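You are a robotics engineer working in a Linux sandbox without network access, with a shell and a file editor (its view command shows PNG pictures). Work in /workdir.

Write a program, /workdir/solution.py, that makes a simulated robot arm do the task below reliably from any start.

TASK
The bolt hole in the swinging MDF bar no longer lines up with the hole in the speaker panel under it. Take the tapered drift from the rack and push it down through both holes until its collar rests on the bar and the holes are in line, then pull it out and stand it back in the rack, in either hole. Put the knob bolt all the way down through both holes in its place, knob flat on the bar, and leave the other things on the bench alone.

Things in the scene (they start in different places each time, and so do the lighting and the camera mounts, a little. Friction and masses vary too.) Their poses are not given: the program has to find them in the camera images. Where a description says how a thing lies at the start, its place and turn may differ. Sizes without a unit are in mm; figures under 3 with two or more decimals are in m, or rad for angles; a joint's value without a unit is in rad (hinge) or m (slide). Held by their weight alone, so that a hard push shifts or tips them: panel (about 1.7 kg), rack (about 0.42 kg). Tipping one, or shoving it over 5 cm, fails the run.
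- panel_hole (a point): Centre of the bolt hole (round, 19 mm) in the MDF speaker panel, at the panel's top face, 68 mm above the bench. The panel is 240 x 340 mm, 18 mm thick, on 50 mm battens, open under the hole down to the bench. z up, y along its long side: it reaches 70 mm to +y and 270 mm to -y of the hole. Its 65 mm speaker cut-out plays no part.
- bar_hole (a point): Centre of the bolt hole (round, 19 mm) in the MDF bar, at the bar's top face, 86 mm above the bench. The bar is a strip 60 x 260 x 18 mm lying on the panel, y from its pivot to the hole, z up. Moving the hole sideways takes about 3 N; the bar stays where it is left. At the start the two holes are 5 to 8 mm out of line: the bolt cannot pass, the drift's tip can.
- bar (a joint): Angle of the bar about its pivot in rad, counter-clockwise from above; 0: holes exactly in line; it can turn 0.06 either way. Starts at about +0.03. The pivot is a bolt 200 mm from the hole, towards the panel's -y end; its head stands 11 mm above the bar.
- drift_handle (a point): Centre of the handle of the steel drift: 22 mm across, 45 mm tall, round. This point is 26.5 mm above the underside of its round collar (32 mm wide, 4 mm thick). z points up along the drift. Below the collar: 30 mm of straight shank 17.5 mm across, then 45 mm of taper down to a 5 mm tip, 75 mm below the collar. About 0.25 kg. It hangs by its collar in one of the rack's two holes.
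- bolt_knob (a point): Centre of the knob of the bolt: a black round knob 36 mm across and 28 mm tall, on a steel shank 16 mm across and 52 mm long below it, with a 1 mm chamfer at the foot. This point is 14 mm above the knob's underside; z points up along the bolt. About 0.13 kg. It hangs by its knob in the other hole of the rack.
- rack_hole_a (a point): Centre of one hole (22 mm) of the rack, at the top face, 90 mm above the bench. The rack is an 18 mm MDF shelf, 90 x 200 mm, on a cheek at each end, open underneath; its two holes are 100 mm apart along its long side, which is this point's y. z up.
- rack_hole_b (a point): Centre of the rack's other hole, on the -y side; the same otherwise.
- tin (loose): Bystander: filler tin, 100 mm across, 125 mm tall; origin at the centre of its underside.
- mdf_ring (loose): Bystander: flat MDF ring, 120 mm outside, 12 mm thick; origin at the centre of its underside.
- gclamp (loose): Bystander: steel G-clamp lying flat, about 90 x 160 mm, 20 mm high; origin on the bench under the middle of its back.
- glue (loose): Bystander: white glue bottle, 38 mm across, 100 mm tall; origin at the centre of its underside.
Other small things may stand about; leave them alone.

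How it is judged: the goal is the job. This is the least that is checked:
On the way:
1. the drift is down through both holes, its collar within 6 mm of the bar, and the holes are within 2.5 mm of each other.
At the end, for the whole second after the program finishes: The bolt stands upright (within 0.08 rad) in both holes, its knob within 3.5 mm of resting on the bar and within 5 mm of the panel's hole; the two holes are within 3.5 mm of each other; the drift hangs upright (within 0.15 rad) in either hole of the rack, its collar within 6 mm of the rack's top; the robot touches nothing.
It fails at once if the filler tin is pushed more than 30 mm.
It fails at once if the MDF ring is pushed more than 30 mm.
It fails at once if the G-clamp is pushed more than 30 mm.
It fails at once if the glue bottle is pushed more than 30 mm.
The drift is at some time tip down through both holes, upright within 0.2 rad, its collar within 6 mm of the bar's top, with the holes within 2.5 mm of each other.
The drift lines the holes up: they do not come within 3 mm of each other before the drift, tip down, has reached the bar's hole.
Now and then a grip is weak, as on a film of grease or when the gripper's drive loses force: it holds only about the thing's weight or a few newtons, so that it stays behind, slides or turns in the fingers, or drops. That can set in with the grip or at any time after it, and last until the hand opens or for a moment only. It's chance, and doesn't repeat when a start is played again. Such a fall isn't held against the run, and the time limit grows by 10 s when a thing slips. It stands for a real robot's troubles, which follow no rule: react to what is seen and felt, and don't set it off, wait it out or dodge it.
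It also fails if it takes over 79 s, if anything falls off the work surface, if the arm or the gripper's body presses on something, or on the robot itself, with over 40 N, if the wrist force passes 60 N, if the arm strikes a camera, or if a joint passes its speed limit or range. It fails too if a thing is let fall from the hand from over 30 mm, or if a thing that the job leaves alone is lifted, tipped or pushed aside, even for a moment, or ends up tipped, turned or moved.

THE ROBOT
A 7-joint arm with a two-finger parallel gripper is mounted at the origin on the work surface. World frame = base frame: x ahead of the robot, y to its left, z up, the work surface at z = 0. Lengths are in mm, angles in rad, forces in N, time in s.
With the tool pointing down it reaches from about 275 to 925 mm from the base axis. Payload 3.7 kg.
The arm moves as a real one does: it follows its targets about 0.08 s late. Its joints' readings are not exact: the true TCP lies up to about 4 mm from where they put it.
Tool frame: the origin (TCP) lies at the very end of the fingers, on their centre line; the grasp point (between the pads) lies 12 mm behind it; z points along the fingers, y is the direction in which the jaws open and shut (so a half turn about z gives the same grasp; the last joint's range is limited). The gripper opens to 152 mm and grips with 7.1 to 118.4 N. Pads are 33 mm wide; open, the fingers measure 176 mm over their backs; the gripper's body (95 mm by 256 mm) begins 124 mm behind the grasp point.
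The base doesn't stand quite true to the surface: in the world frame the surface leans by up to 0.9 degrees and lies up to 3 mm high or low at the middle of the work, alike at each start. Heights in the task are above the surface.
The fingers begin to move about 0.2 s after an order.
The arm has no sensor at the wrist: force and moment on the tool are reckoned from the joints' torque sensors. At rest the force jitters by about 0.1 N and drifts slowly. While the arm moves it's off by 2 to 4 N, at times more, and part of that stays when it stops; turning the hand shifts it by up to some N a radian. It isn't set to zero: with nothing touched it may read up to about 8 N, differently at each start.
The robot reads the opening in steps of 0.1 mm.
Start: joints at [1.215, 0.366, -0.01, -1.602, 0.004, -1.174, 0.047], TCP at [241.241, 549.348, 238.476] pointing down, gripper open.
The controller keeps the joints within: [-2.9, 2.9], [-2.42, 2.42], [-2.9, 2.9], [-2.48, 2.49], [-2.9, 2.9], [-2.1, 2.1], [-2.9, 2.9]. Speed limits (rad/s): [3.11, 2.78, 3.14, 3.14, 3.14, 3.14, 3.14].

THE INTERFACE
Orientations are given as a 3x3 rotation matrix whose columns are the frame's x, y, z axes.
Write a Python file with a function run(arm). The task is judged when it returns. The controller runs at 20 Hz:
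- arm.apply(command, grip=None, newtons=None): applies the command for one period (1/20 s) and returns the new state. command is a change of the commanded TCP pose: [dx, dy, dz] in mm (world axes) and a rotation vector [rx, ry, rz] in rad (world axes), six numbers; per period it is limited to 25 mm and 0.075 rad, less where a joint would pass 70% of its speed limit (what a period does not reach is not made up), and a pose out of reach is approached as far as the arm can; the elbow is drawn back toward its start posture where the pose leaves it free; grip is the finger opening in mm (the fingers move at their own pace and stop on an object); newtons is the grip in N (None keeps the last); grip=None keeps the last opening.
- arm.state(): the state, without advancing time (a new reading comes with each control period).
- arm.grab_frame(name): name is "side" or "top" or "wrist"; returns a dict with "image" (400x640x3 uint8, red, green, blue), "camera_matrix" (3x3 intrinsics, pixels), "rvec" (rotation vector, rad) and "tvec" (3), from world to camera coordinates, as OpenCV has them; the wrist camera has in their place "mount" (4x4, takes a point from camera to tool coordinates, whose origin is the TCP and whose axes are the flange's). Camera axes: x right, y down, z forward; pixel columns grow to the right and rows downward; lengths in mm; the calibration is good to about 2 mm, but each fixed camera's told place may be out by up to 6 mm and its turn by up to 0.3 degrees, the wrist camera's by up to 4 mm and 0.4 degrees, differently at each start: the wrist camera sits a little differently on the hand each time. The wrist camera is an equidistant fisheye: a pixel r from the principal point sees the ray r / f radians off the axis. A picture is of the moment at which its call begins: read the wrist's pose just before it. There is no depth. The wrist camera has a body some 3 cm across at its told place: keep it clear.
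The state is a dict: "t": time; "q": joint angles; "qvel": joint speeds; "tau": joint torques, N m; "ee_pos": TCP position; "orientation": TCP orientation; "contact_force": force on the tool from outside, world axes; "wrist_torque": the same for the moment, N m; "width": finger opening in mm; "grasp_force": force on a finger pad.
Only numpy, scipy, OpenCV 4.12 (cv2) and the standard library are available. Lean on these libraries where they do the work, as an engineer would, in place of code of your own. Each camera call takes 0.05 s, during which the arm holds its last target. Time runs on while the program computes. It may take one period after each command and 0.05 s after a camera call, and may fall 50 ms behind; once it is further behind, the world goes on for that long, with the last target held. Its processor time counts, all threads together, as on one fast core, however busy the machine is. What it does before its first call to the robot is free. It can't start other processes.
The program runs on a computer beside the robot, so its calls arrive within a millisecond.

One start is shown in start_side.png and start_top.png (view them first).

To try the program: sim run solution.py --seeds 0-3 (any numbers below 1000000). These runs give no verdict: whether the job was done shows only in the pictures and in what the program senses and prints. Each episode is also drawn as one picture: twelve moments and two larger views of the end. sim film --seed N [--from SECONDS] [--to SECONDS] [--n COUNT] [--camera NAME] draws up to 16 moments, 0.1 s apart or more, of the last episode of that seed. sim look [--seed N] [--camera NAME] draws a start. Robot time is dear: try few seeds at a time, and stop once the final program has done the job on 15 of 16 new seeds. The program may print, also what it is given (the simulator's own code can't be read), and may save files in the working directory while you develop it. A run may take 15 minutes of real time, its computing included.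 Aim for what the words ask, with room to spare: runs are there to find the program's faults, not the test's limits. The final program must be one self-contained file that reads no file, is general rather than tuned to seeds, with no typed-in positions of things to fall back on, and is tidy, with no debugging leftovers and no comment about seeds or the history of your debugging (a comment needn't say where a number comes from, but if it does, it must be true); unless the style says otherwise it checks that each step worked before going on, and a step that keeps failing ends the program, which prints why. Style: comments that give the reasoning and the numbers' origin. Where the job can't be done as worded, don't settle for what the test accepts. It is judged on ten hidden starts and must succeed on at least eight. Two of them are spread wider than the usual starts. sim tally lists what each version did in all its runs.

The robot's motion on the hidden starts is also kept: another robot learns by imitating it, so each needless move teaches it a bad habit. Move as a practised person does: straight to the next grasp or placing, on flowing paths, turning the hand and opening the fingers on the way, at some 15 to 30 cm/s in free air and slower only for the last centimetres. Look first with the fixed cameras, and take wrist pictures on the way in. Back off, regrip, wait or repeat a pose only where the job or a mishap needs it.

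View /workdir/start_side.png

View /workdir/start_top.png

```bash
cd /workdir; ls -la; sim --help; nproc; python3 -c "import sys;print(sys.version)"; pip list 2>/dev/null
```

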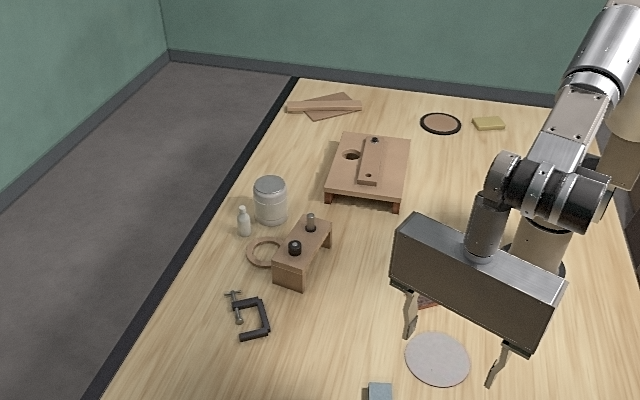

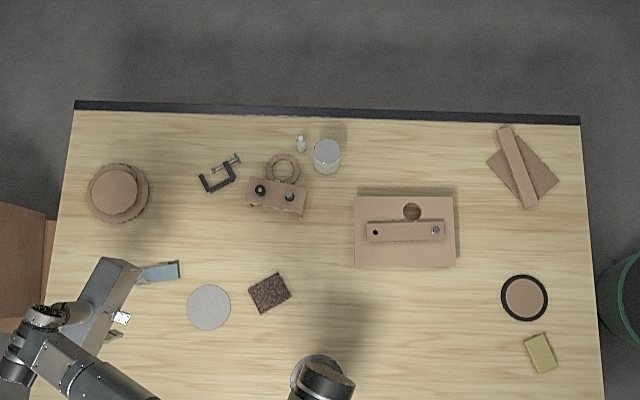

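```text
total 720
drwxr-xr-x  3 agent agent   4096 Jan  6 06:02 .
drwxr-xr-x 23 root  root    4096 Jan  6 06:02 ..
drwxr-xr-x  2 agent agent   4096 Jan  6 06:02 pics
-rw-r--r--  1 agent agent 350743 Jan  1  1970 start_side.png
-rw-r--r--  1 agent agent 371187 Jan  1  1970 start_top.png
usage: sim [-h] {run,look,film,tally} ...

positional arguments:
  {run,look,film,tally}

options:
  -h, --help            show this help message and exit
4
3.13.15 (main, Aug  5 2026, 12:25:43) [GCC 15.3.0]
```

```bash
cd /workdir; for c in run look film tally; do sim $c --help; done; ls pics; python3 -c "import cv2,scipy,numpy;print(cv2.__version__,scipy.__version__,numpy.__version__)"; python3 -c "import matplotlib"
```

```bash
cd /workdir; for s in 1 2 3 ; do sim look --seed $s; done; sim look --seed 1 --camera wrist; ls pics
```

```text
usage: sim run [-h] [--seeds SEEDS] [--film] program

positional arguments:
  program

options:
  -h, --help     show this help message and exit
  --seeds SEEDS
  --film
usage: sim look [-h] [--seed SEED] [--camera CAMERA]

options:
  -h, --help       show this help message and exit
  --seed SEED
  --camera CAMERA
usage: sim film [-h] [--seed SEED] [--from START] [--to STOP] [--n N]
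                [--camera CAMERA]

options:
  -h, --help       show this help message and exit
  --seed SEED
  --from START
  --to STOP
  --n N
  --camera CAMERA
usage: sim tally [-h] [program]

positional arguments:
  program

options:
  -h, --help  show this help message and exit
4.12.0 1.16.1 2.3.5
Traceback (most recent call last):
  File "<string>", line 1, in <module>
    import matplotlib
ModuleNotFoundError: No module named 'matplotlib'
```

```text
picture: /workdir/pics/look_1.png
picture: /workdir/pics/look_2.png
picture: /workdir/pics/look_3.png
picture: /workdir/pics/look_4.png
look_1.png
look_2.png
look_3.png
look_4.png
```

View /workdir/pics/look_1.png

View /workdir/pics/look_2.png

View /workdir/pics/look_4.png

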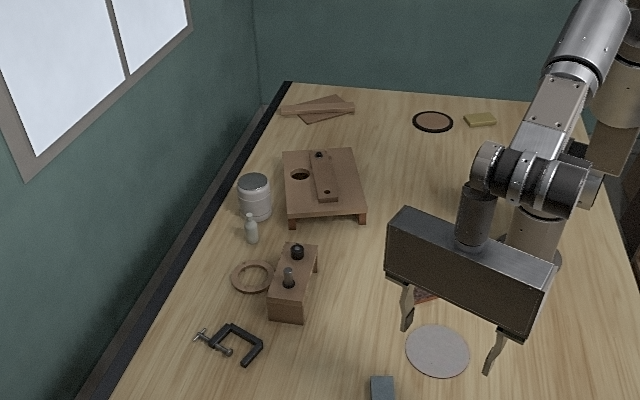

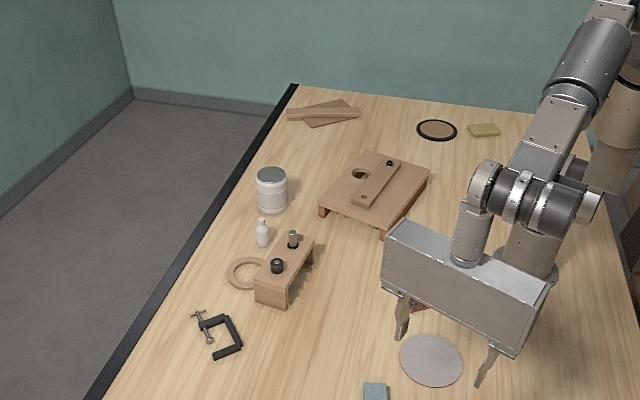

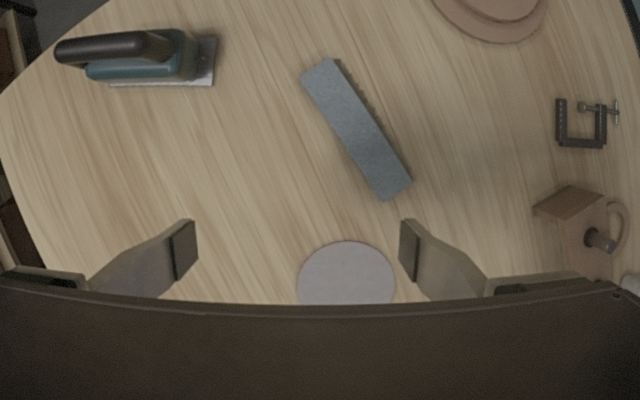

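```bash
cd /workdir; mkdir -p dev data; cat > dev/cap.py <<'E'
import pickle, numpy as np, os, time
def run(arm):
    s=arm.state()
    d={n:arm.grab_frame(n) for n in ("top","side","wrist")}
    d['s']=s
    k=len([f for f in os.listdir('/workdir/data') if f.startswith('start')])
    name='/workdir/data/start_%02d_%d.pkl'%(k,time.time_ns()%100000)
    pickle.dump(d,open(name,'wb'))
    np.set_printoptions(precision=3,suppress=True)
    print(name)
    if k<2:
      print(s)
      for n in ("top","side","wrist"): print(n,{a:b for a,b in d[n].items() if a!='image'})
E
time sim run dev/cap.py --seeds 0-11; ls data pics
```

```text
seed 0: ran (1.45 s)
  peaks (forces smoothed over 0.04 s; joint_speed as a share of its limit): {'wrist_N': 0.03, 'joint_speed': 0.0}
  printed:
    /workdir/data/start_03_35097.pkl
seed 1: ran (1.45 s)
  peaks (forces smoothed over 0.04 s; joint_speed as a share of its limit): {'wrist_N': 0.03, 'joint_speed': 0.0}
  printed:
    /workdir/data/start_00_60188.pkl
    {'t': 0.0, 'q': array([ 1.215,  0.367, -0.01 , -1.603,  0.004, -1.174,  0.047]), 'qvel': array([-0.001,  0.   ,  0.001,  0.001,  0.   , -0.   ,  0.001]), 'tau': array([  0.116, -66.509,  -1.929,  22.353,  -1.164,   0.423,  -0.065]), 'ee_pos': array([240.959, 548.94 , 237.754]), 'orientation': array([[ 0.402,  0.916, -0.001],
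           [ 0.916, -0.402, -0.001],
           [-0.002, -0.   , -1.   ]]), 'contact_force': array([-0.295, -2.375, -0.526]), 'wrist_torque': array([-0.094,  0.031, -0.107]), 'grasp_force': 0.0, 'width': 152.424}
    top {'camera_matrix': array([[440.468,   0.   , 322.394],
           [  0.   , 440.468, 199.094],
           [  0.   ,   0.   ,   1.   ]]), 'rvec': array([ 2.063, -2.139,  0.226]), 'tvec': array([  30.197,  619.334, 1447.417])}
    side {'camera_matrix': array([[531.468,   0.   , 313.727],
           [  0.   , 531.468, 202.515],
           [  0.   ,   0.   ,   1.   ]]), 'rvec': array([ 0.298, -2.722,  1.309]), 'tvec': array([ 601.311,  149.405, 1508.215])}
    wrist {'camera_matrix': array([[348.142,   0.   , 317.468],
           [  0.   , 348.142, 204.838],
           [  0.   ,   0.   ,   1.   ]]), 'mount': array([[  -0.   ,   -0.976,   -0.217,   77.102],
           [   1.   ,    0.   ,   -0.   ,   12.688],
           [   0.   ,   -0.217,    0.976, -242.094],
           [   0.   ,    0.   ,    0.   ,    1.   ]])}
seed 2: ran (1.45 s)
  peaks (forces smoothed over 0.04 s; joint_speed as a share of its limit): {'wrist_N': 0.03, 'joint_speed': 0.0}
  printed:
    /workdir/data/start_02_72635.pkl
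seed 3: ran (1.45 s)
  peaks (forces smoothed over 0.04 s; joint_speed as a share of its limit): {'wrist_N': 0.03, 'joint_speed': 0.0}
  printed:
    /workdir/data/start_01_64865.pkl
    {'t': 0.0, 'q': array([ 1.215,  0.367, -0.01 , -1.603,  0.004, -1.174,  0.047]), 'qvel': array([-0.   ,  0.001,  0.   , -0.   , -0.   , -0.001,  0.   ]), 'tau': array([ -0.027, -65.65 ,  -2.319,  20.045,  -0.937,  -0.305,   0.041]), 'ee_pos': array([240.955, 548.944, 237.757]), 'orientation': array([[ 0.402,  0.916, -0.001],
           [ 0.916, -0.402, -0.001],
           [-0.002, -0.   , -1.   ]]), 'contact_force': array([0.942, 0.808, 1.674]), 'wrist_torque': array([ 0.106, -0.102, -0.015]), 'grasp_force': 0.0, 'width': 152.424}
    top {'camera_matrix': array([[440.468,   0.   , 322.394],
           [  0.   , 440.468, 199.094],
           [  0.   ,   0.   ,   1.   ]]), 'rvec': array([ 2.198, -2.037,  0.205]), 'tvec': array([ -29.559,  605.322, 1464.805])}
    side {'camera_matrix': array([[531.468,   0.   , 313.727],
           [  0.   , 531.468, 202.515],
           [  0.   ,   0.   ,   1.   ]]), 'rvec': array([ 0.343, -2.706,  1.354]), 'tvec': array([ 581.179,  193.167, 1504.845])}
    wrist {'camera_matrix': array([[348.142,   0.   , 317.468],
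           [  0.   , 348.142, 204.838],
           [  0.   ,   0.   ,   1.   ]]), 'mount': array([[  -0.   ,   -0.976,   -0.217,   77.101],
           [   1.   ,    0.   ,   -0.   ,   12.691],
           [   0.   ,   -0.217,    0.976, -242.093],
           [   0.   ,    0.   ,    0.   ,    1.   ]])}
seed 4: ran (1.45 s)
  peaks (forces smoothed over 0.04 s; joint_speed as a share of its limit): {'wrist_N': 0.03, 'joint_speed': 0.0}
  printed:
    /workdir/data/start_06_53915.pkl
seed 5: ran (1.45 s)
  peaks (forces smoothed over 0.04 s; joint_speed as a share of its limit): {'wrist_N': 0.03, 'joint_speed': 0.0}
  printed:
    /workdir/data/start_05_27531.pkl
seed 6: ran (1.45 s)
  peaks (forces smoothed over 0.04 s; joint_speed as a share of its limit): {'wrist_N': 0.03, 'joint_speed': 0.0}
  printed:
    /workdir/data/start_04_47239.pkl
seed 7: ran (1.45 s)
  peaks (forces smoothed over 0.04 s; joint_speed as a share of its limit): {'wrist_N': 0.03, 'joint_speed': 0.0}
  printed:
    /workdir/data/start_07_67133.pkl
seed 8: ran (1.45 s)
  peaks (forces smoothed over 0.04 s; joint_speed as a share of its limit): {'wrist_N': 0.03, 'joint_speed': 0.0}
  printed:
    /workdir/data/start_08_8032.pkl
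seed 9: ran (1.45 s)
  peaks (forces smoothed over 0.04 s; joint_speed as a share of its limit): {'wrist_N': 0.03, 'joint_speed': 0.0}
  printed:
    /workdir/data/start_09_86310.pkl
seed 10: ran (1.45 s)
  peaks (forces smoothed over 0.04 s; joint_speed as a share of its limit): {'wrist_N': 0.03, 'joint_speed': 0.0}
  printed:
    /workdir/data/start_10_33642.pkl
seed 11: ran (1.45 s)
  peaks (forces smoothed over 0.04 s; joint_speed as a share of its limit): {'wrist_N': 0.03, 'joint_speed': 0.0}
  printed:
    /workdir/data/start_11_78824.pkl
12 run
data:
start_00_60188.pkl
start_01_64865.pkl
start_02_72635.pkl
start_03_35097.pkl
start_04_47239.pkl
start_05_27531.pkl
start_06_53915.pkl
start_07_67133.pkl
start_08_8032.pkl
start_09_86310.pkl
start_10_33642.pkl
start_11_78824.pkl

pics:
look_1.png
look_2.png
look_3.png
look_4.png

real	0m42.375s
user	0m0.069s
sys	0m0.009s
```

```bash
cd /workdir; cd data; mv start_03_* s0.pkl; mv start_00_* s1.pkl; mv start_02_* s2.pkl; mv start_01_* s3.pkl; mv start_06_* s4.pkl; mv start_05_* s5.pkl; mv start_04_* s6.pkl; for i in 7 8 9; do mv start_0${i}_* s$i.pkl; done; mv start_10_* s10.pkl; mv start_11_* s11.pkl; cd ..
cat > dev/v.py <<'E'
import pickle,cv2,numpy as np
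T=[];S=[]
for i in range(12):
    d=pickle.load(open(f'data/s{i}.pkl','rb'))
    T.append(cv2.resize(d['top']['image'][100:320,170:510,::-1],None,fx=1.8,fy=1.8,interpolation=cv2.INTER_CUBIC))
    S.append(cv2.resize(d['side']['image'][110:370,170:470,::-1],None,fx=1.6,fy=1.6,interpolation=cv2.INTER_CUBIC))
    for n in('top','side'):
        R=cv2.Rodrigues(d[n]['rvec'])[0];print(n,(-R.T@d[n]['tvec']).round(),end=' ')
    print(d['wrist']['mount'][:3,3].round(2))
cv2.imwrite('pics/a.png',np.vstack([np.hstack(T[i:i+3]) for i in range(0,12,3)]))
cv2.imwrite('pics/b.png',np.vstack([np.hstack(S[i:i+4]) for i in range(0,12,4)]))
E
python3 dev/v.py
```

View /workdir/pics/a.png

View /workdir/pics/b.png

```text
top [ 304.   -7. 1527.] side [ 335. 1175. 1049.] [  77.1    12.69 -242.09]
top [ 287.    3. 1548.] side [ 335. 1190. 1064.] [  77.1    12.69 -242.09]
top [ 299.   20. 1554.] side [ 332. 1193. 1085.] [  77.1    12.69 -242.1 ]
top [ 312.    4. 1554.] side [ 315. 1199. 1050.] [  77.1    12.69 -242.09]
top [ 288.  -10. 1552.] side [ 351. 1162. 1078.] [  77.1    12.69 -242.09]
top [ 297.   15. 1539.] side [ 318. 1186. 1069.] [  77.1    12.69 -242.1 ]
top [ 324.  -11. 1541.] side [ 336. 1176. 1062.] [  77.1    12.69 -242.09]
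top [ 284.   -6. 1532.] side [ 317. 1171. 1070.] [  77.1    12.68 -242.09]
top [ 319.   12. 1544.] side [ 350. 1177. 1088.] [  77.1    12.69 -242.1 ]
top [ 297.    3. 1553.] side [ 349. 1192. 1072.] [  77.1    12.69 -242.1 ]
top [ 324.   -6. 1558.] side [ 353. 1194. 1088.] [  77.1    12.69 -242.09]
top [ 294.   -5. 1559.] side [ 342. 1173. 1092.] [  77.1    12.68 -242.1 ]
```

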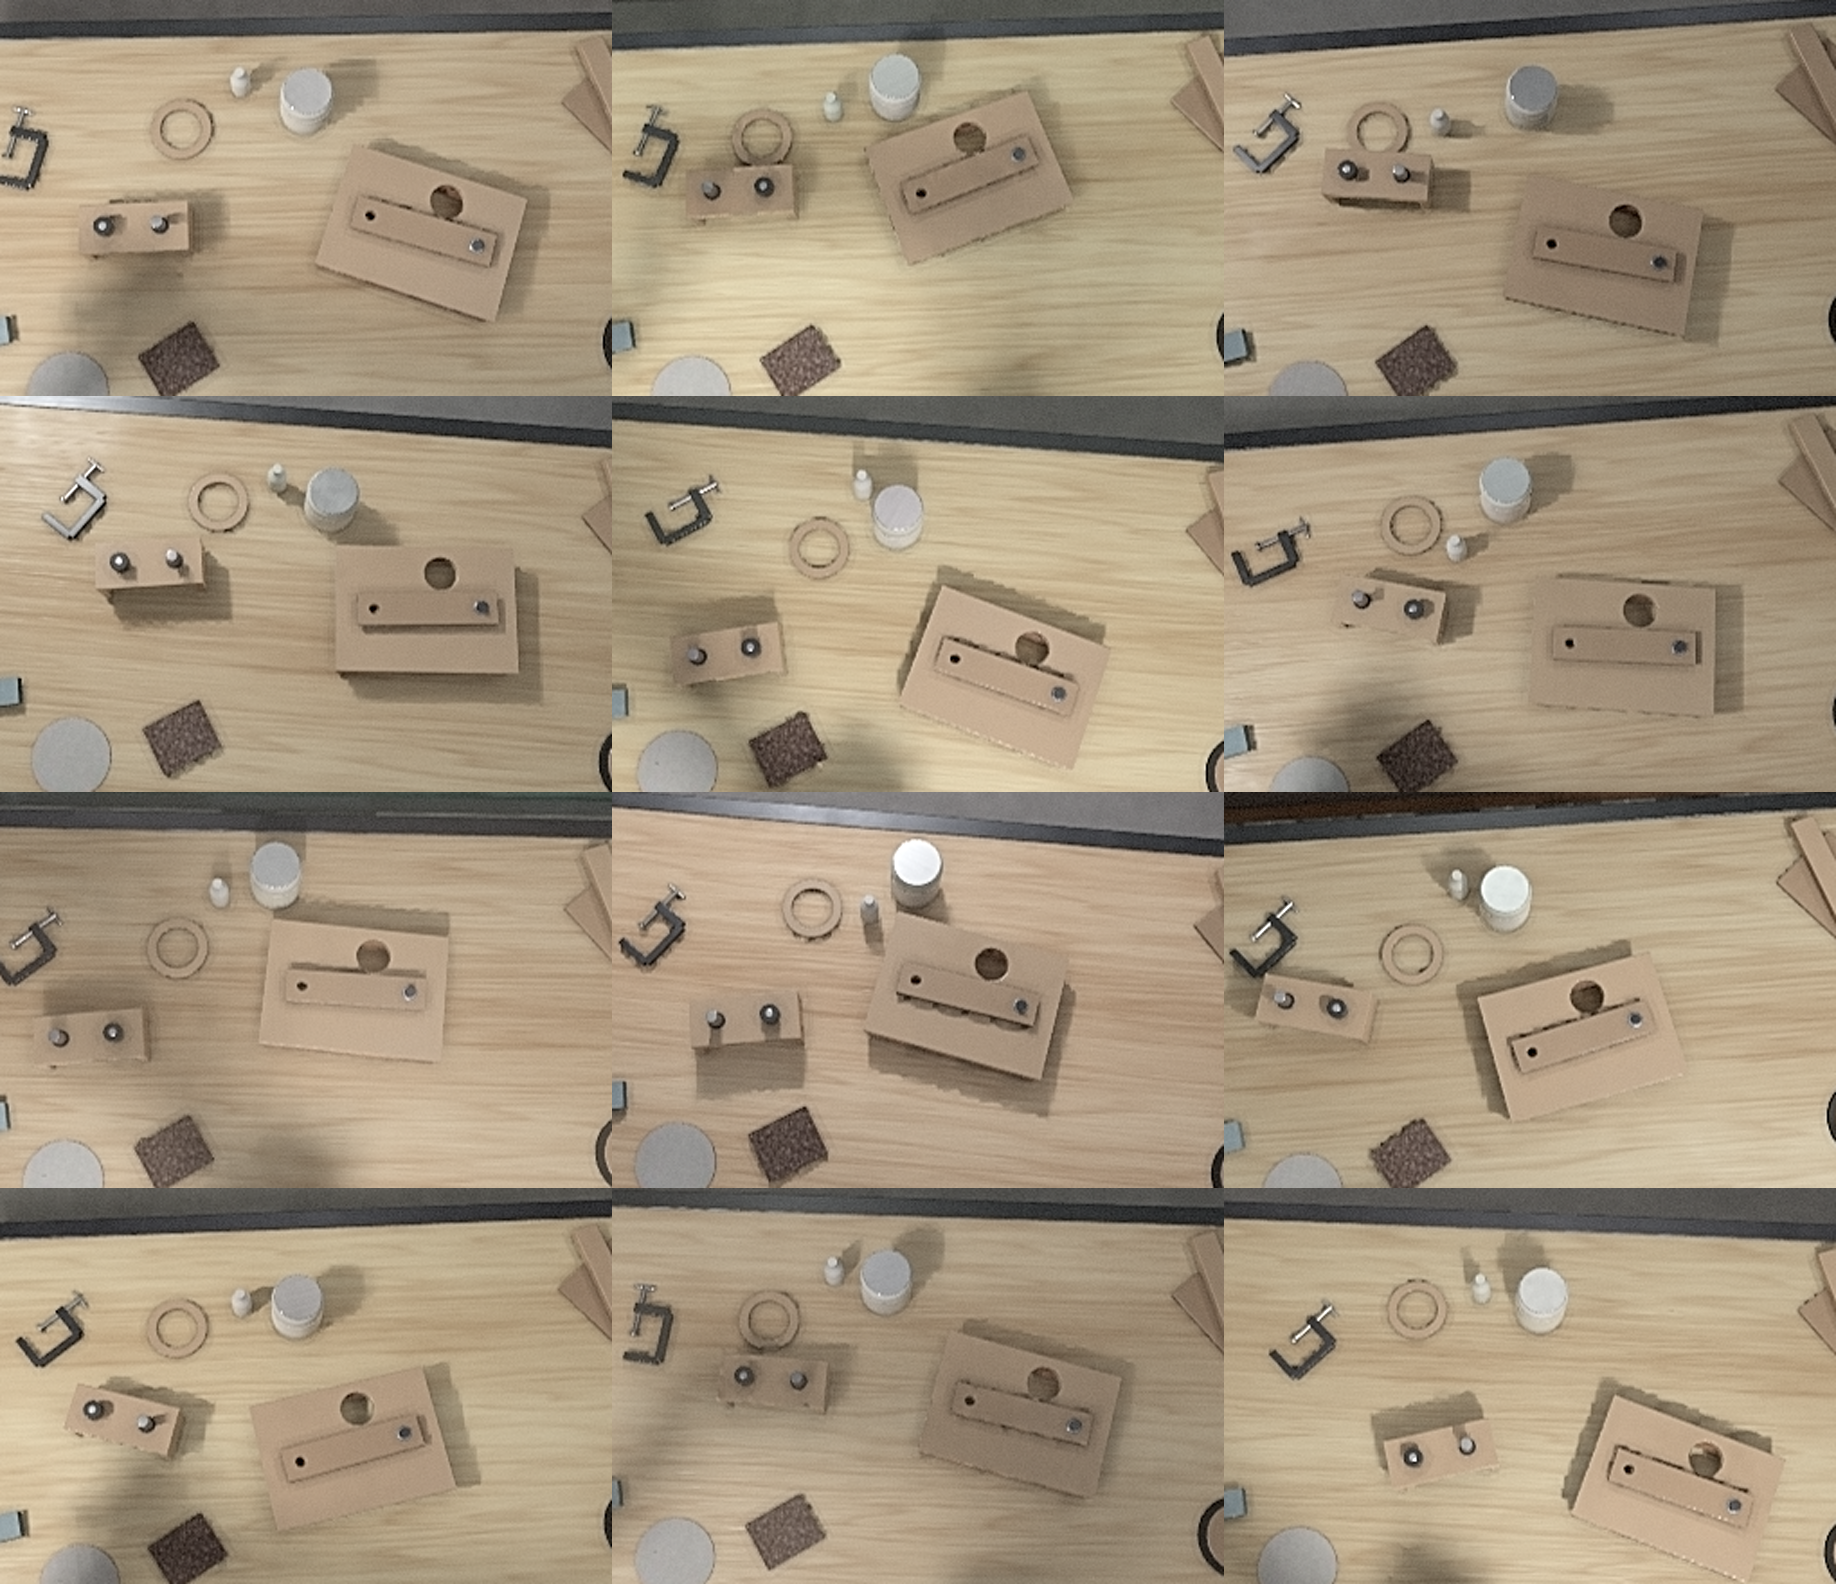

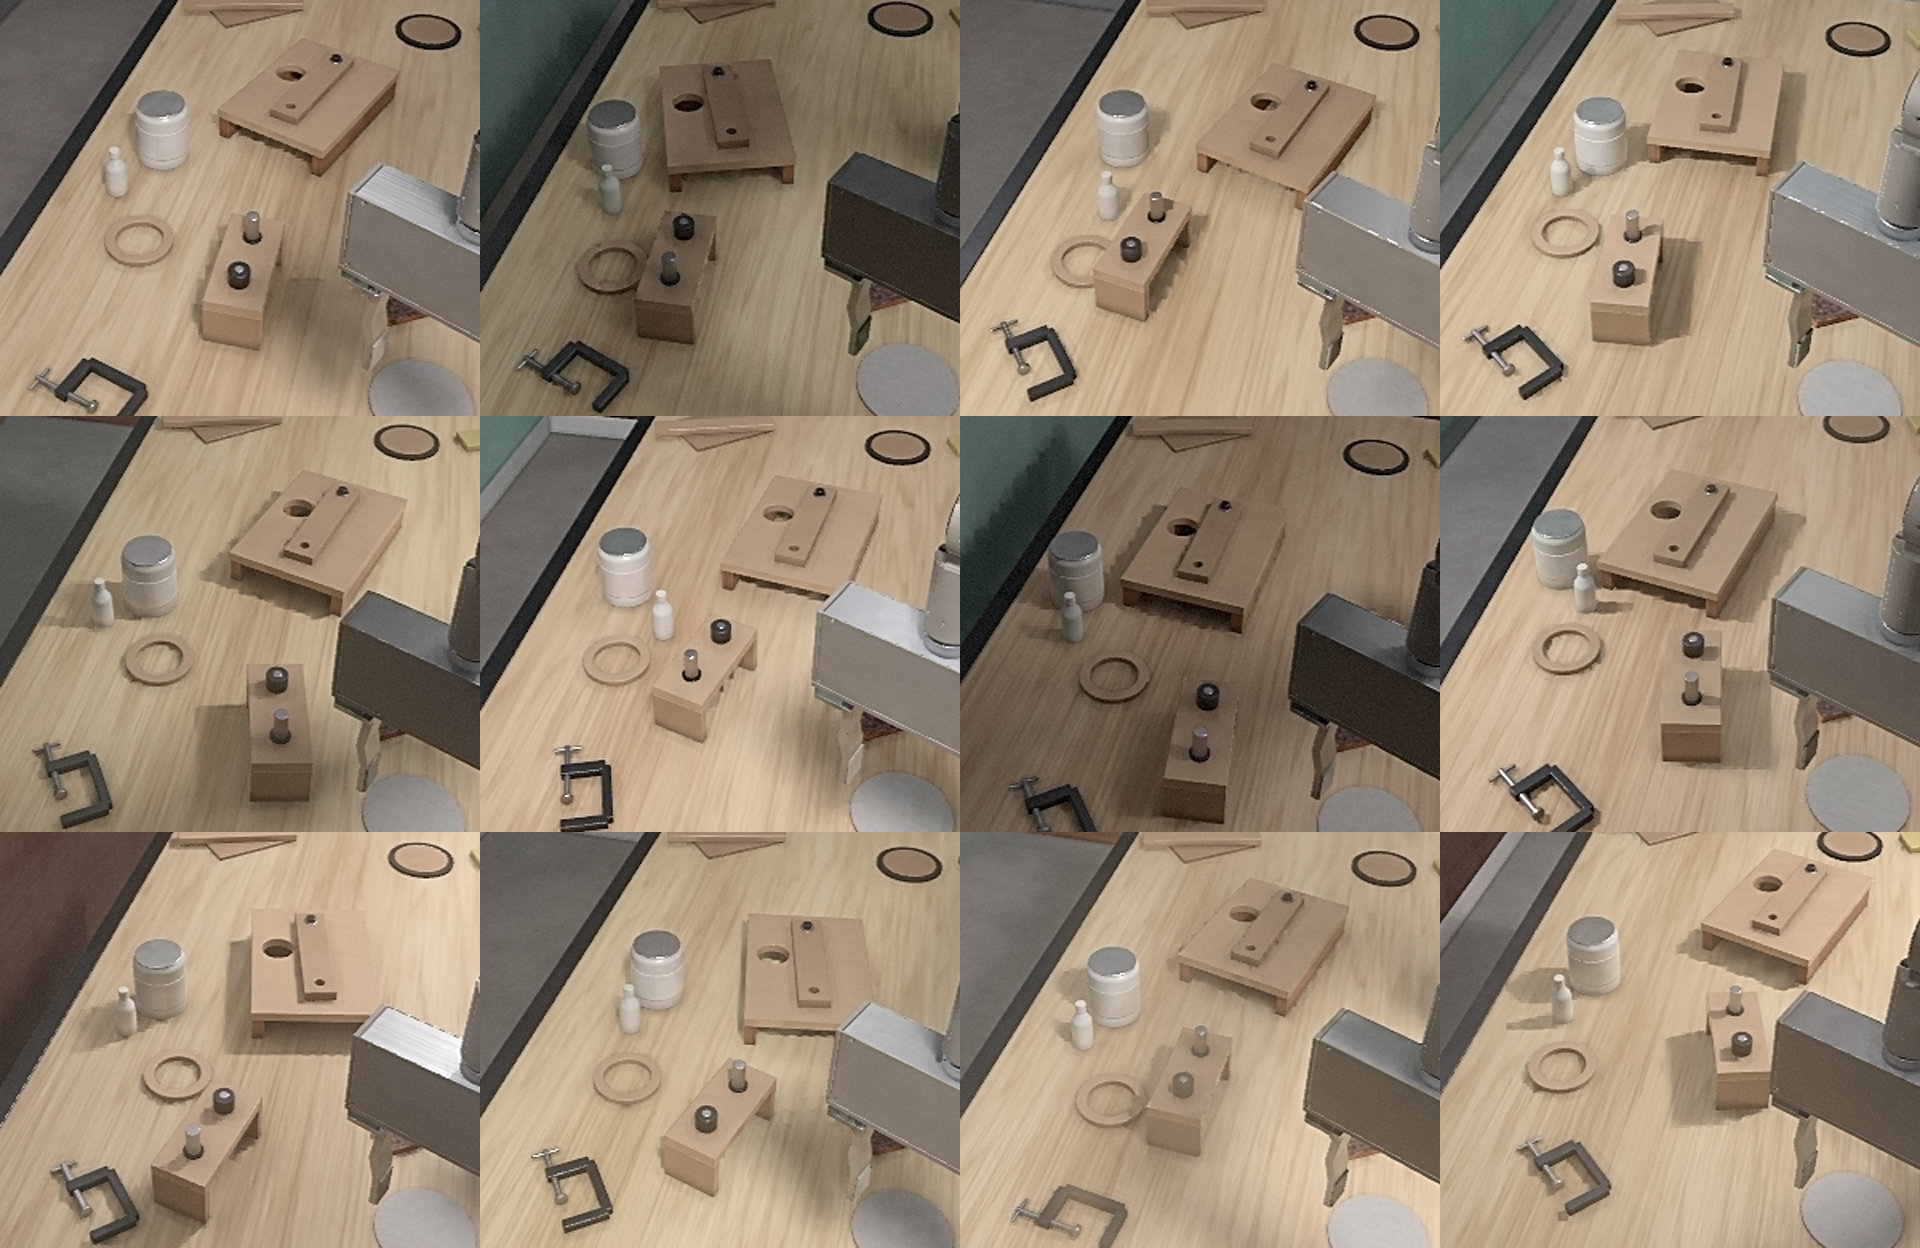

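```bash
cd /workdir; cat > dev/v2.py <<'E'
import pickle,cv2,numpy as np
def rect(f,z,step=2.,x0=850,y0=600,nx=300,ny=560):
    X,Y=np.meshgrid(x0-step*np.arange(nx),y0-step*np.arange(ny),indexing='ij')
    P=np.stack([X,Y,np.full_like(X,z)],-1)@cv2.Rodrigues(f['rvec'])[0].T+f['tvec']
    p=P@f['camera_matrix'].T
    return cv2.remap(f['image'],(p[...,0]/p[...,2]).astype('f4'),(p[...,1]/p[...,2]).astype('f4'),cv2.INTER_CUBIC)
rows=[]
for i in (1,3,6,7,10):
    d=pickle.load(open(f'data/s{i}.pkl','rb'))
    im=rect(d['top'],90).astype('f4')+4
    L=np.log(cv2.GaussianBlur(im,(0,0),.8))
    sat=L[...,0]-L[...,2]; hue=(L[...,0]-L[...,1])/np.maximum(sat,.1)
    g=lambda a:cv2.cvtColor(np.clip(a*255,0,255).astype('u1'),cv2.COLOR_GRAY2BGR)
    rows.append(np.hstack([np.clip(im[...,::-1],0,255).astype('u1'),g(sat/.7),g((hue-.2)/.6)]))
cv2.imwrite('pics/a.png',np.vstack(rows))
E
python3 dev/v2.py
```

View /workdir/pics/a.png

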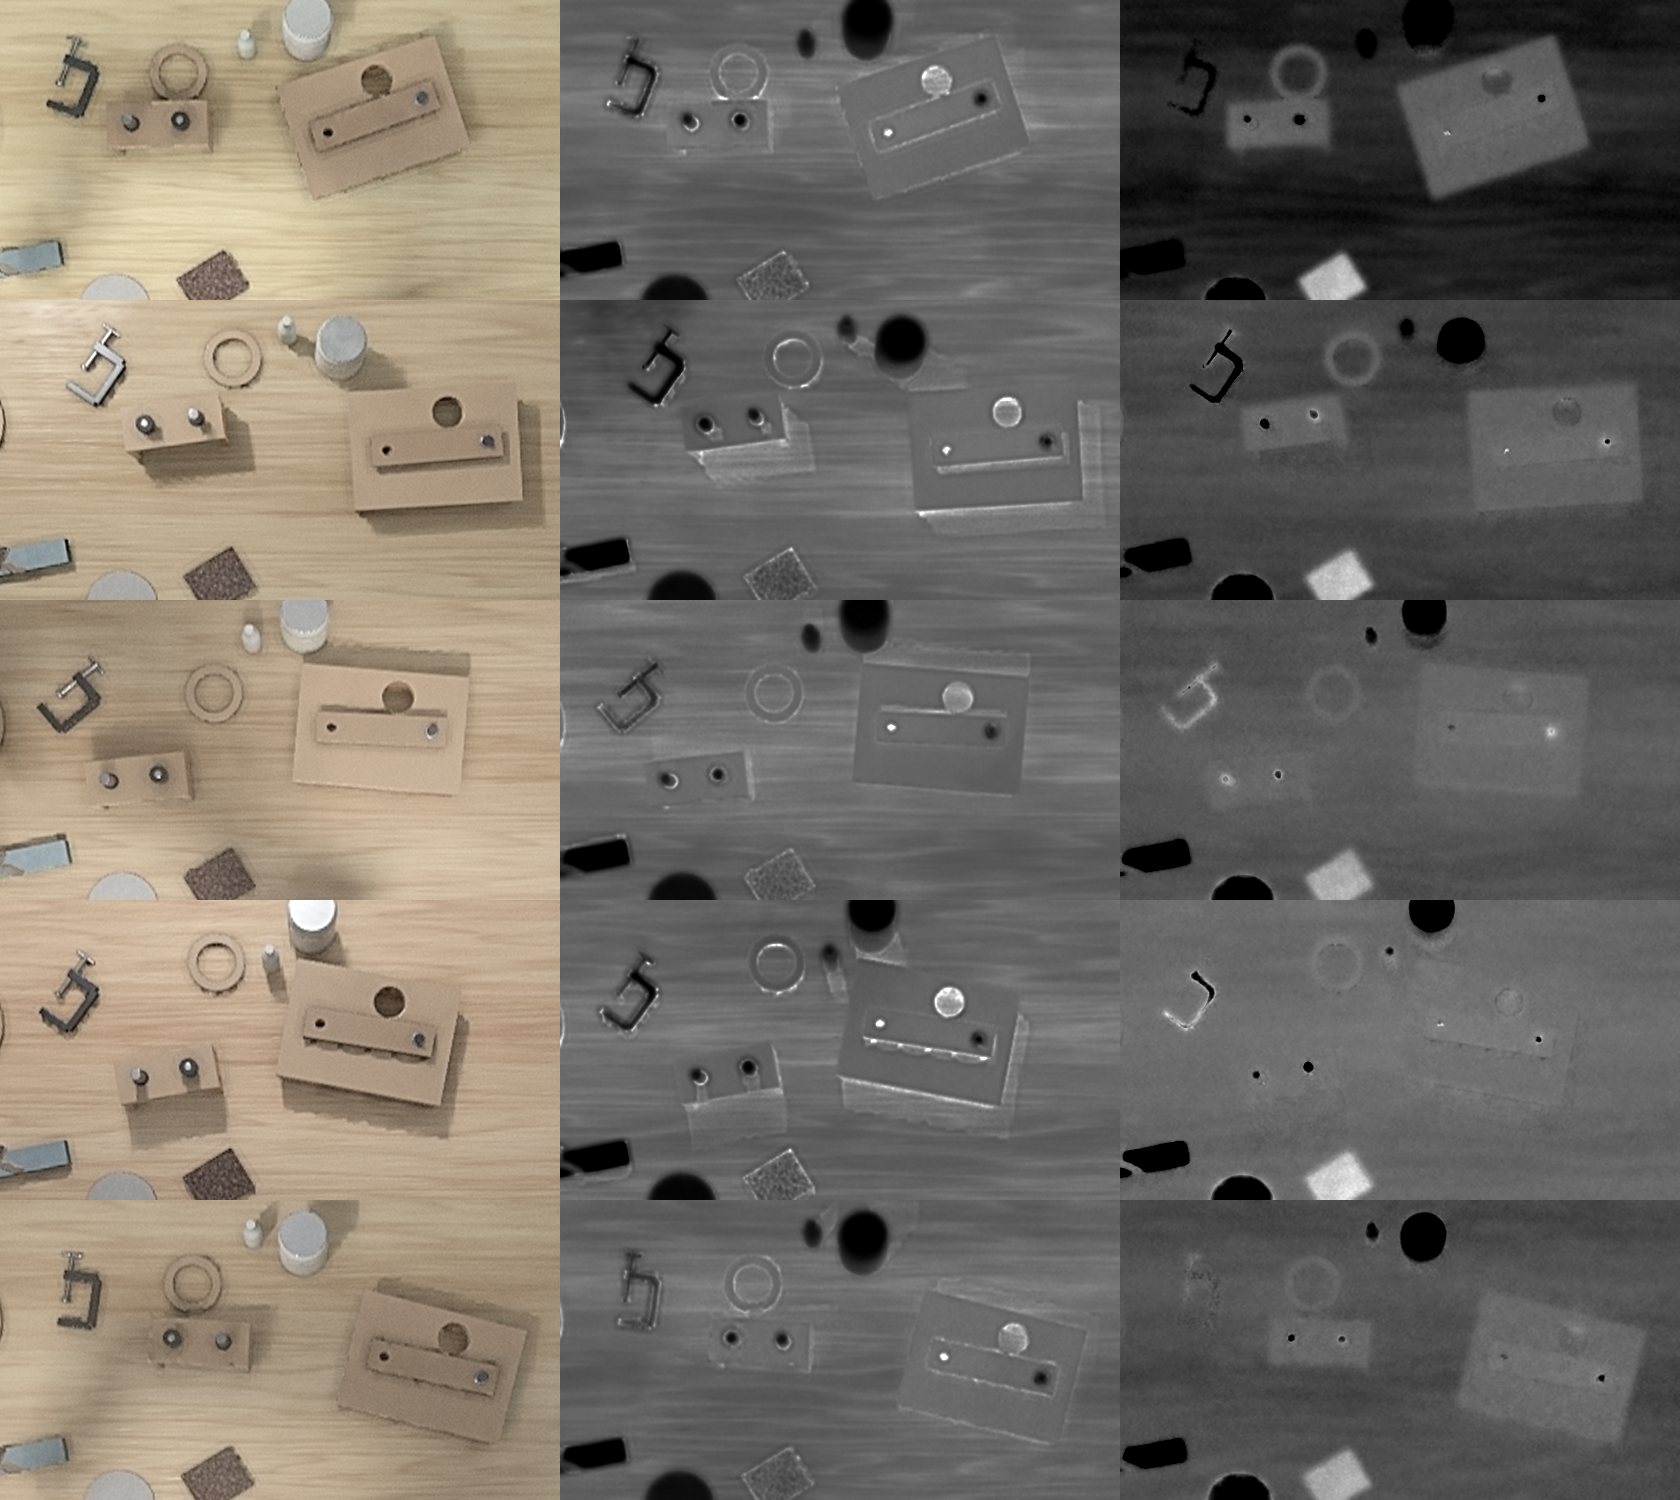

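```bash
cd /workdir; cat > dev/coarse.py <<'E'
import pickle,cv2,numpy as np,time
def project(f,P):
    p=(P@cv2.Rodrigues(np.asarray(f['rvec'],float))[0].T+f['tvec'])@f['camera_matrix'].T
    return p[...,:2]/p[...,2:]
STEP=2.5; X0,Y0=200.,-650.
def plan(f,z):
    R=cv2.Rodrigues(np.asarray(f['rvec'],float))[0]
    H=f['camera_matrix']@np.column_stack([R[:,1]*STEP,R[:,0]*STEP,R@[X0,Y0,z]+f['tvec']])
    return cv2.warpPerspective(f['image'],H,(520,300),flags=cv2.INTER_LINEAR|cv2.WARP_INVERSE_MAP).astype('f4')
def spots(m,r_in,r_out,n=12):
    c=cv2.GaussianBlur(m,(0,0),r_in/2/STEP)
    s=cv2.GaussianBlur(m,(0,0),1.2)
    ring=np.array([np.roll(s,(round(r_out/STEP*np.cos(a)),round(r_out/STEP*np.sin(a))),(0,1)) for a in np.arange(8)*np.pi/4])
    lo=ring.min(0);hi=ring.max(0)
    sc=(lo-c)/(np.maximum(hi,0)+10)
    i,j=np.nonzero((sc==cv2.dilate(sc,np.ones((9,9),'u1')))&(sc>.08))
    o=np.argsort(-sc[i,j])[:n]
    return np.c_[X0+STEP*i[o],Y0+STEP*j[o]],sc[i,j][o]
def find(top):
    im=plan(top,90); ch=im[...,0]-im[...,2]; lum=im.mean(2)
    hs,hq=spots(lum,8,18); gs,gq=spots(plan(top,97)@np.float32([1,0,-1]),10,24)
    best=max(((min(a,b)+.3*(a+b)-abs(np.linalg.norm(h-g)-200)/40,tuple(h),tuple(g)) for h,a in zip(hs,hq) for g,b in zip(gs,gq) if ch[int((h[0]-X0)/STEP),int((h[1]-Y0)/STEP)]/lum[int((h[0]-X0)/STEP),int((h[1]-Y0)/STEP)]>.4))
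    ts,tq=spots(plan(top,115)@np.float32([1,0,-1]),14,32)
    b2=max(((min(a,b)+.3*(a+b)-abs(np.linalg.norm(h-g)-100)/40,tuple(h),tuple(g)) for h,a in zip(ts,tq) for g,b in zip(ts,tq)))
    return best,b2,(hq,gq,tq)
if __name__=='__main__':
  np.set_printoptions(precision=2,suppress=True,linewidth=200)
  for i in range(12):
    d=pickle.load(open(f'data/s{i}.pkl','rb'));t=time.process_time()
    a,b,q=find(d['top']);print(i,np.r_[a],np.r_[b],round(time.process_time()-t,3),[x[:5] for x in q])
E
python3 dev/coarse.py
```

```text
0 [   0.97  547.5  -182.5   487.5  -372.5 ] [  0.78 535.   200.   532.5  297.5 ] 0.073 [array([0.69, 0.31, 0.23, 0.2 , 0.19], dtype=float32), array([0.6 , 0.58, 0.54, 0.33, 0.32], dtype=float32), array([0.57, 0.51, 0.45, 0.42, 0.23], dtype=float32)]
1 [   0.97  585.    -55.    650.   -242.5 ] [  0.75 605.   335.   605.   235.  ] 0.058 [array([0.65, 0.27, 0.19, 0.17, 0.17], dtype=float32), array([0.63, 0.62, 0.45, 0.28, 0.28], dtype=float32), array([0.63, 0.52, 0.45, 0.43, 0.32], dtype=float32)]
2 [   0.93  495.    -95.    445.   -290.  ] [  0.62 655.   272.5  645.   175.  ] 0.069 [array([0.73, 0.4 , 0.25, 0.24, 0.24], dtype=float32), array([0.57, 0.5 , 0.4 , 0.37, 0.27], dtype=float32), array([0.51, 0.43, 0.4 , 0.3 , 0.24], dtype=float32)]
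3 [   0.93  550.   -172.5   565.   -372.5 ] [  0.48 610.   200.   592.5  302.5 ] 0.047 [array([0.65, 0.34, 0.26, 0.25, 0.25], dtype=float32), array([0.58, 0.47, 0.32, 0.3 , 0.26], dtype=float32), array([0.49, 0.43, 0.33, 0.33, 0.25], dtype=float32)]
4 [   0.91  467.5  -127.5   415.   -317.5 ] [  0.7 462.5 250.  437.5 350. ] 0.06 [array([0.71, 0.38, 0.25, 0.21, 0.19], dtype=float32), array([0.61, 0.59, 0.48, 0.32, 0.27], dtype=float32), array([0.57, 0.46, 0.41, 0.25, 0.23], dtype=float32)]
5 [  0.26 560.   642.5  675.   477.5 ] [  0.69 577.5  247.5  555.   150.  ] 0.064 [array([0.67, 0.41, 0.25, 0.23, 0.23], dtype=float32), array([0.59, 0.56, 0.4 , 0.39, 0.36], dtype=float32), array([0.58, 0.44, 0.42, 0.4 , 0.32], dtype=float32)]
6 [   0.76  595.    -62.5   587.5  -260.  ] [  0.54 500.   277.5  487.5  380.  ] 0.07 [array([0.57, 0.3 , 0.21, 0.2 , 0.2 ], dtype=float32), array([0.52, 0.5 , 0.37, 0.3 , 0.15], dtype=float32), array([0.51, 0.41, 0.4 , 0.36, 0.15], dtype=float32)]
7 [   0.89  602.5   -40.    570.   -235.  ] [  0.6 510.  222.5 492.5 322.5] 0.064 [array([0.68, 0.38, 0.25, 0.23, 0.21], dtype=float32), array([0.57, 0.55, 0.4 , 0.37, 0.29], dtype=float32), array([0.51, 0.39, 0.37, 0.3 , 0.19], dtype=float32)]
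8 [   1.02  462.5   -65.    510.   -257.5 ] [  0.73 590.   382.5  567.5  287.5 ] 0.062 [array([0.75, 0.41, 0.23, 0.22, 0.21], dtype=float32), array([0.64, 0.59, 0.39, 0.39, 0.24], dtype=float32), array([0.62, 0.52, 0.47, 0.27, 0.22], dtype=float32)]
9 [   0.99  447.5   -40.    490.   -235.  ] [  0.7 555.  330.  525.  237.5] 0.061 [array([0.74, 0.42, 0.22, 0.21, 0.17], dtype=float32), array([0.6 , 0.51, 0.42, 0.39, 0.33], dtype=float32), array([0.55, 0.46, 0.46, 0.36, 0.23], dtype=float32)]
10 [   0.83  537.5  -167.5   492.5  -360.  ] [  0.67 570.   250.   567.5  152.5 ] 0.066 [array([0.56, 0.22, 0.17, 0.17, 0.16], dtype=float32), array([0.55, 0.52, 0.49, 0.35, 0.16], dtype=float32), array([0.51, 0.47, 0.45, 0.42, 0.16], dtype=float32)]
11 [   0.99  430.   -232.5   372.5  -425.  ] [  0.79 457.5   67.5  435.   165.  ] 0.061 [array([0.68, 0.37, 0.25, 0.22, 0.22], dtype=float32), array([0.62, 0.58, 0.52, 0.27, 0.24], dtype=float32), array([0.59, 0.48, 0.47, 0.34, 0.24], dtype=float32)]
/workdir/dev/coarse.py:22: RuntimeWarning: invalid value encountered in scalar divide
  best=max(((min(a,b)+.3*(a+b)-abs(np.linalg.norm(h-g)-200)/40,tuple(h),tuple(g)) for h,a in zip(hs,hq) for g,b in zip(gs,gq) if ch[int((h[0]-X0)/STEP),int((h[1]-Y0)/STEP)]/lum[int((h[0]-X0)/STEP),int((h[1]-Y0)/STEP)]>.4))
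```

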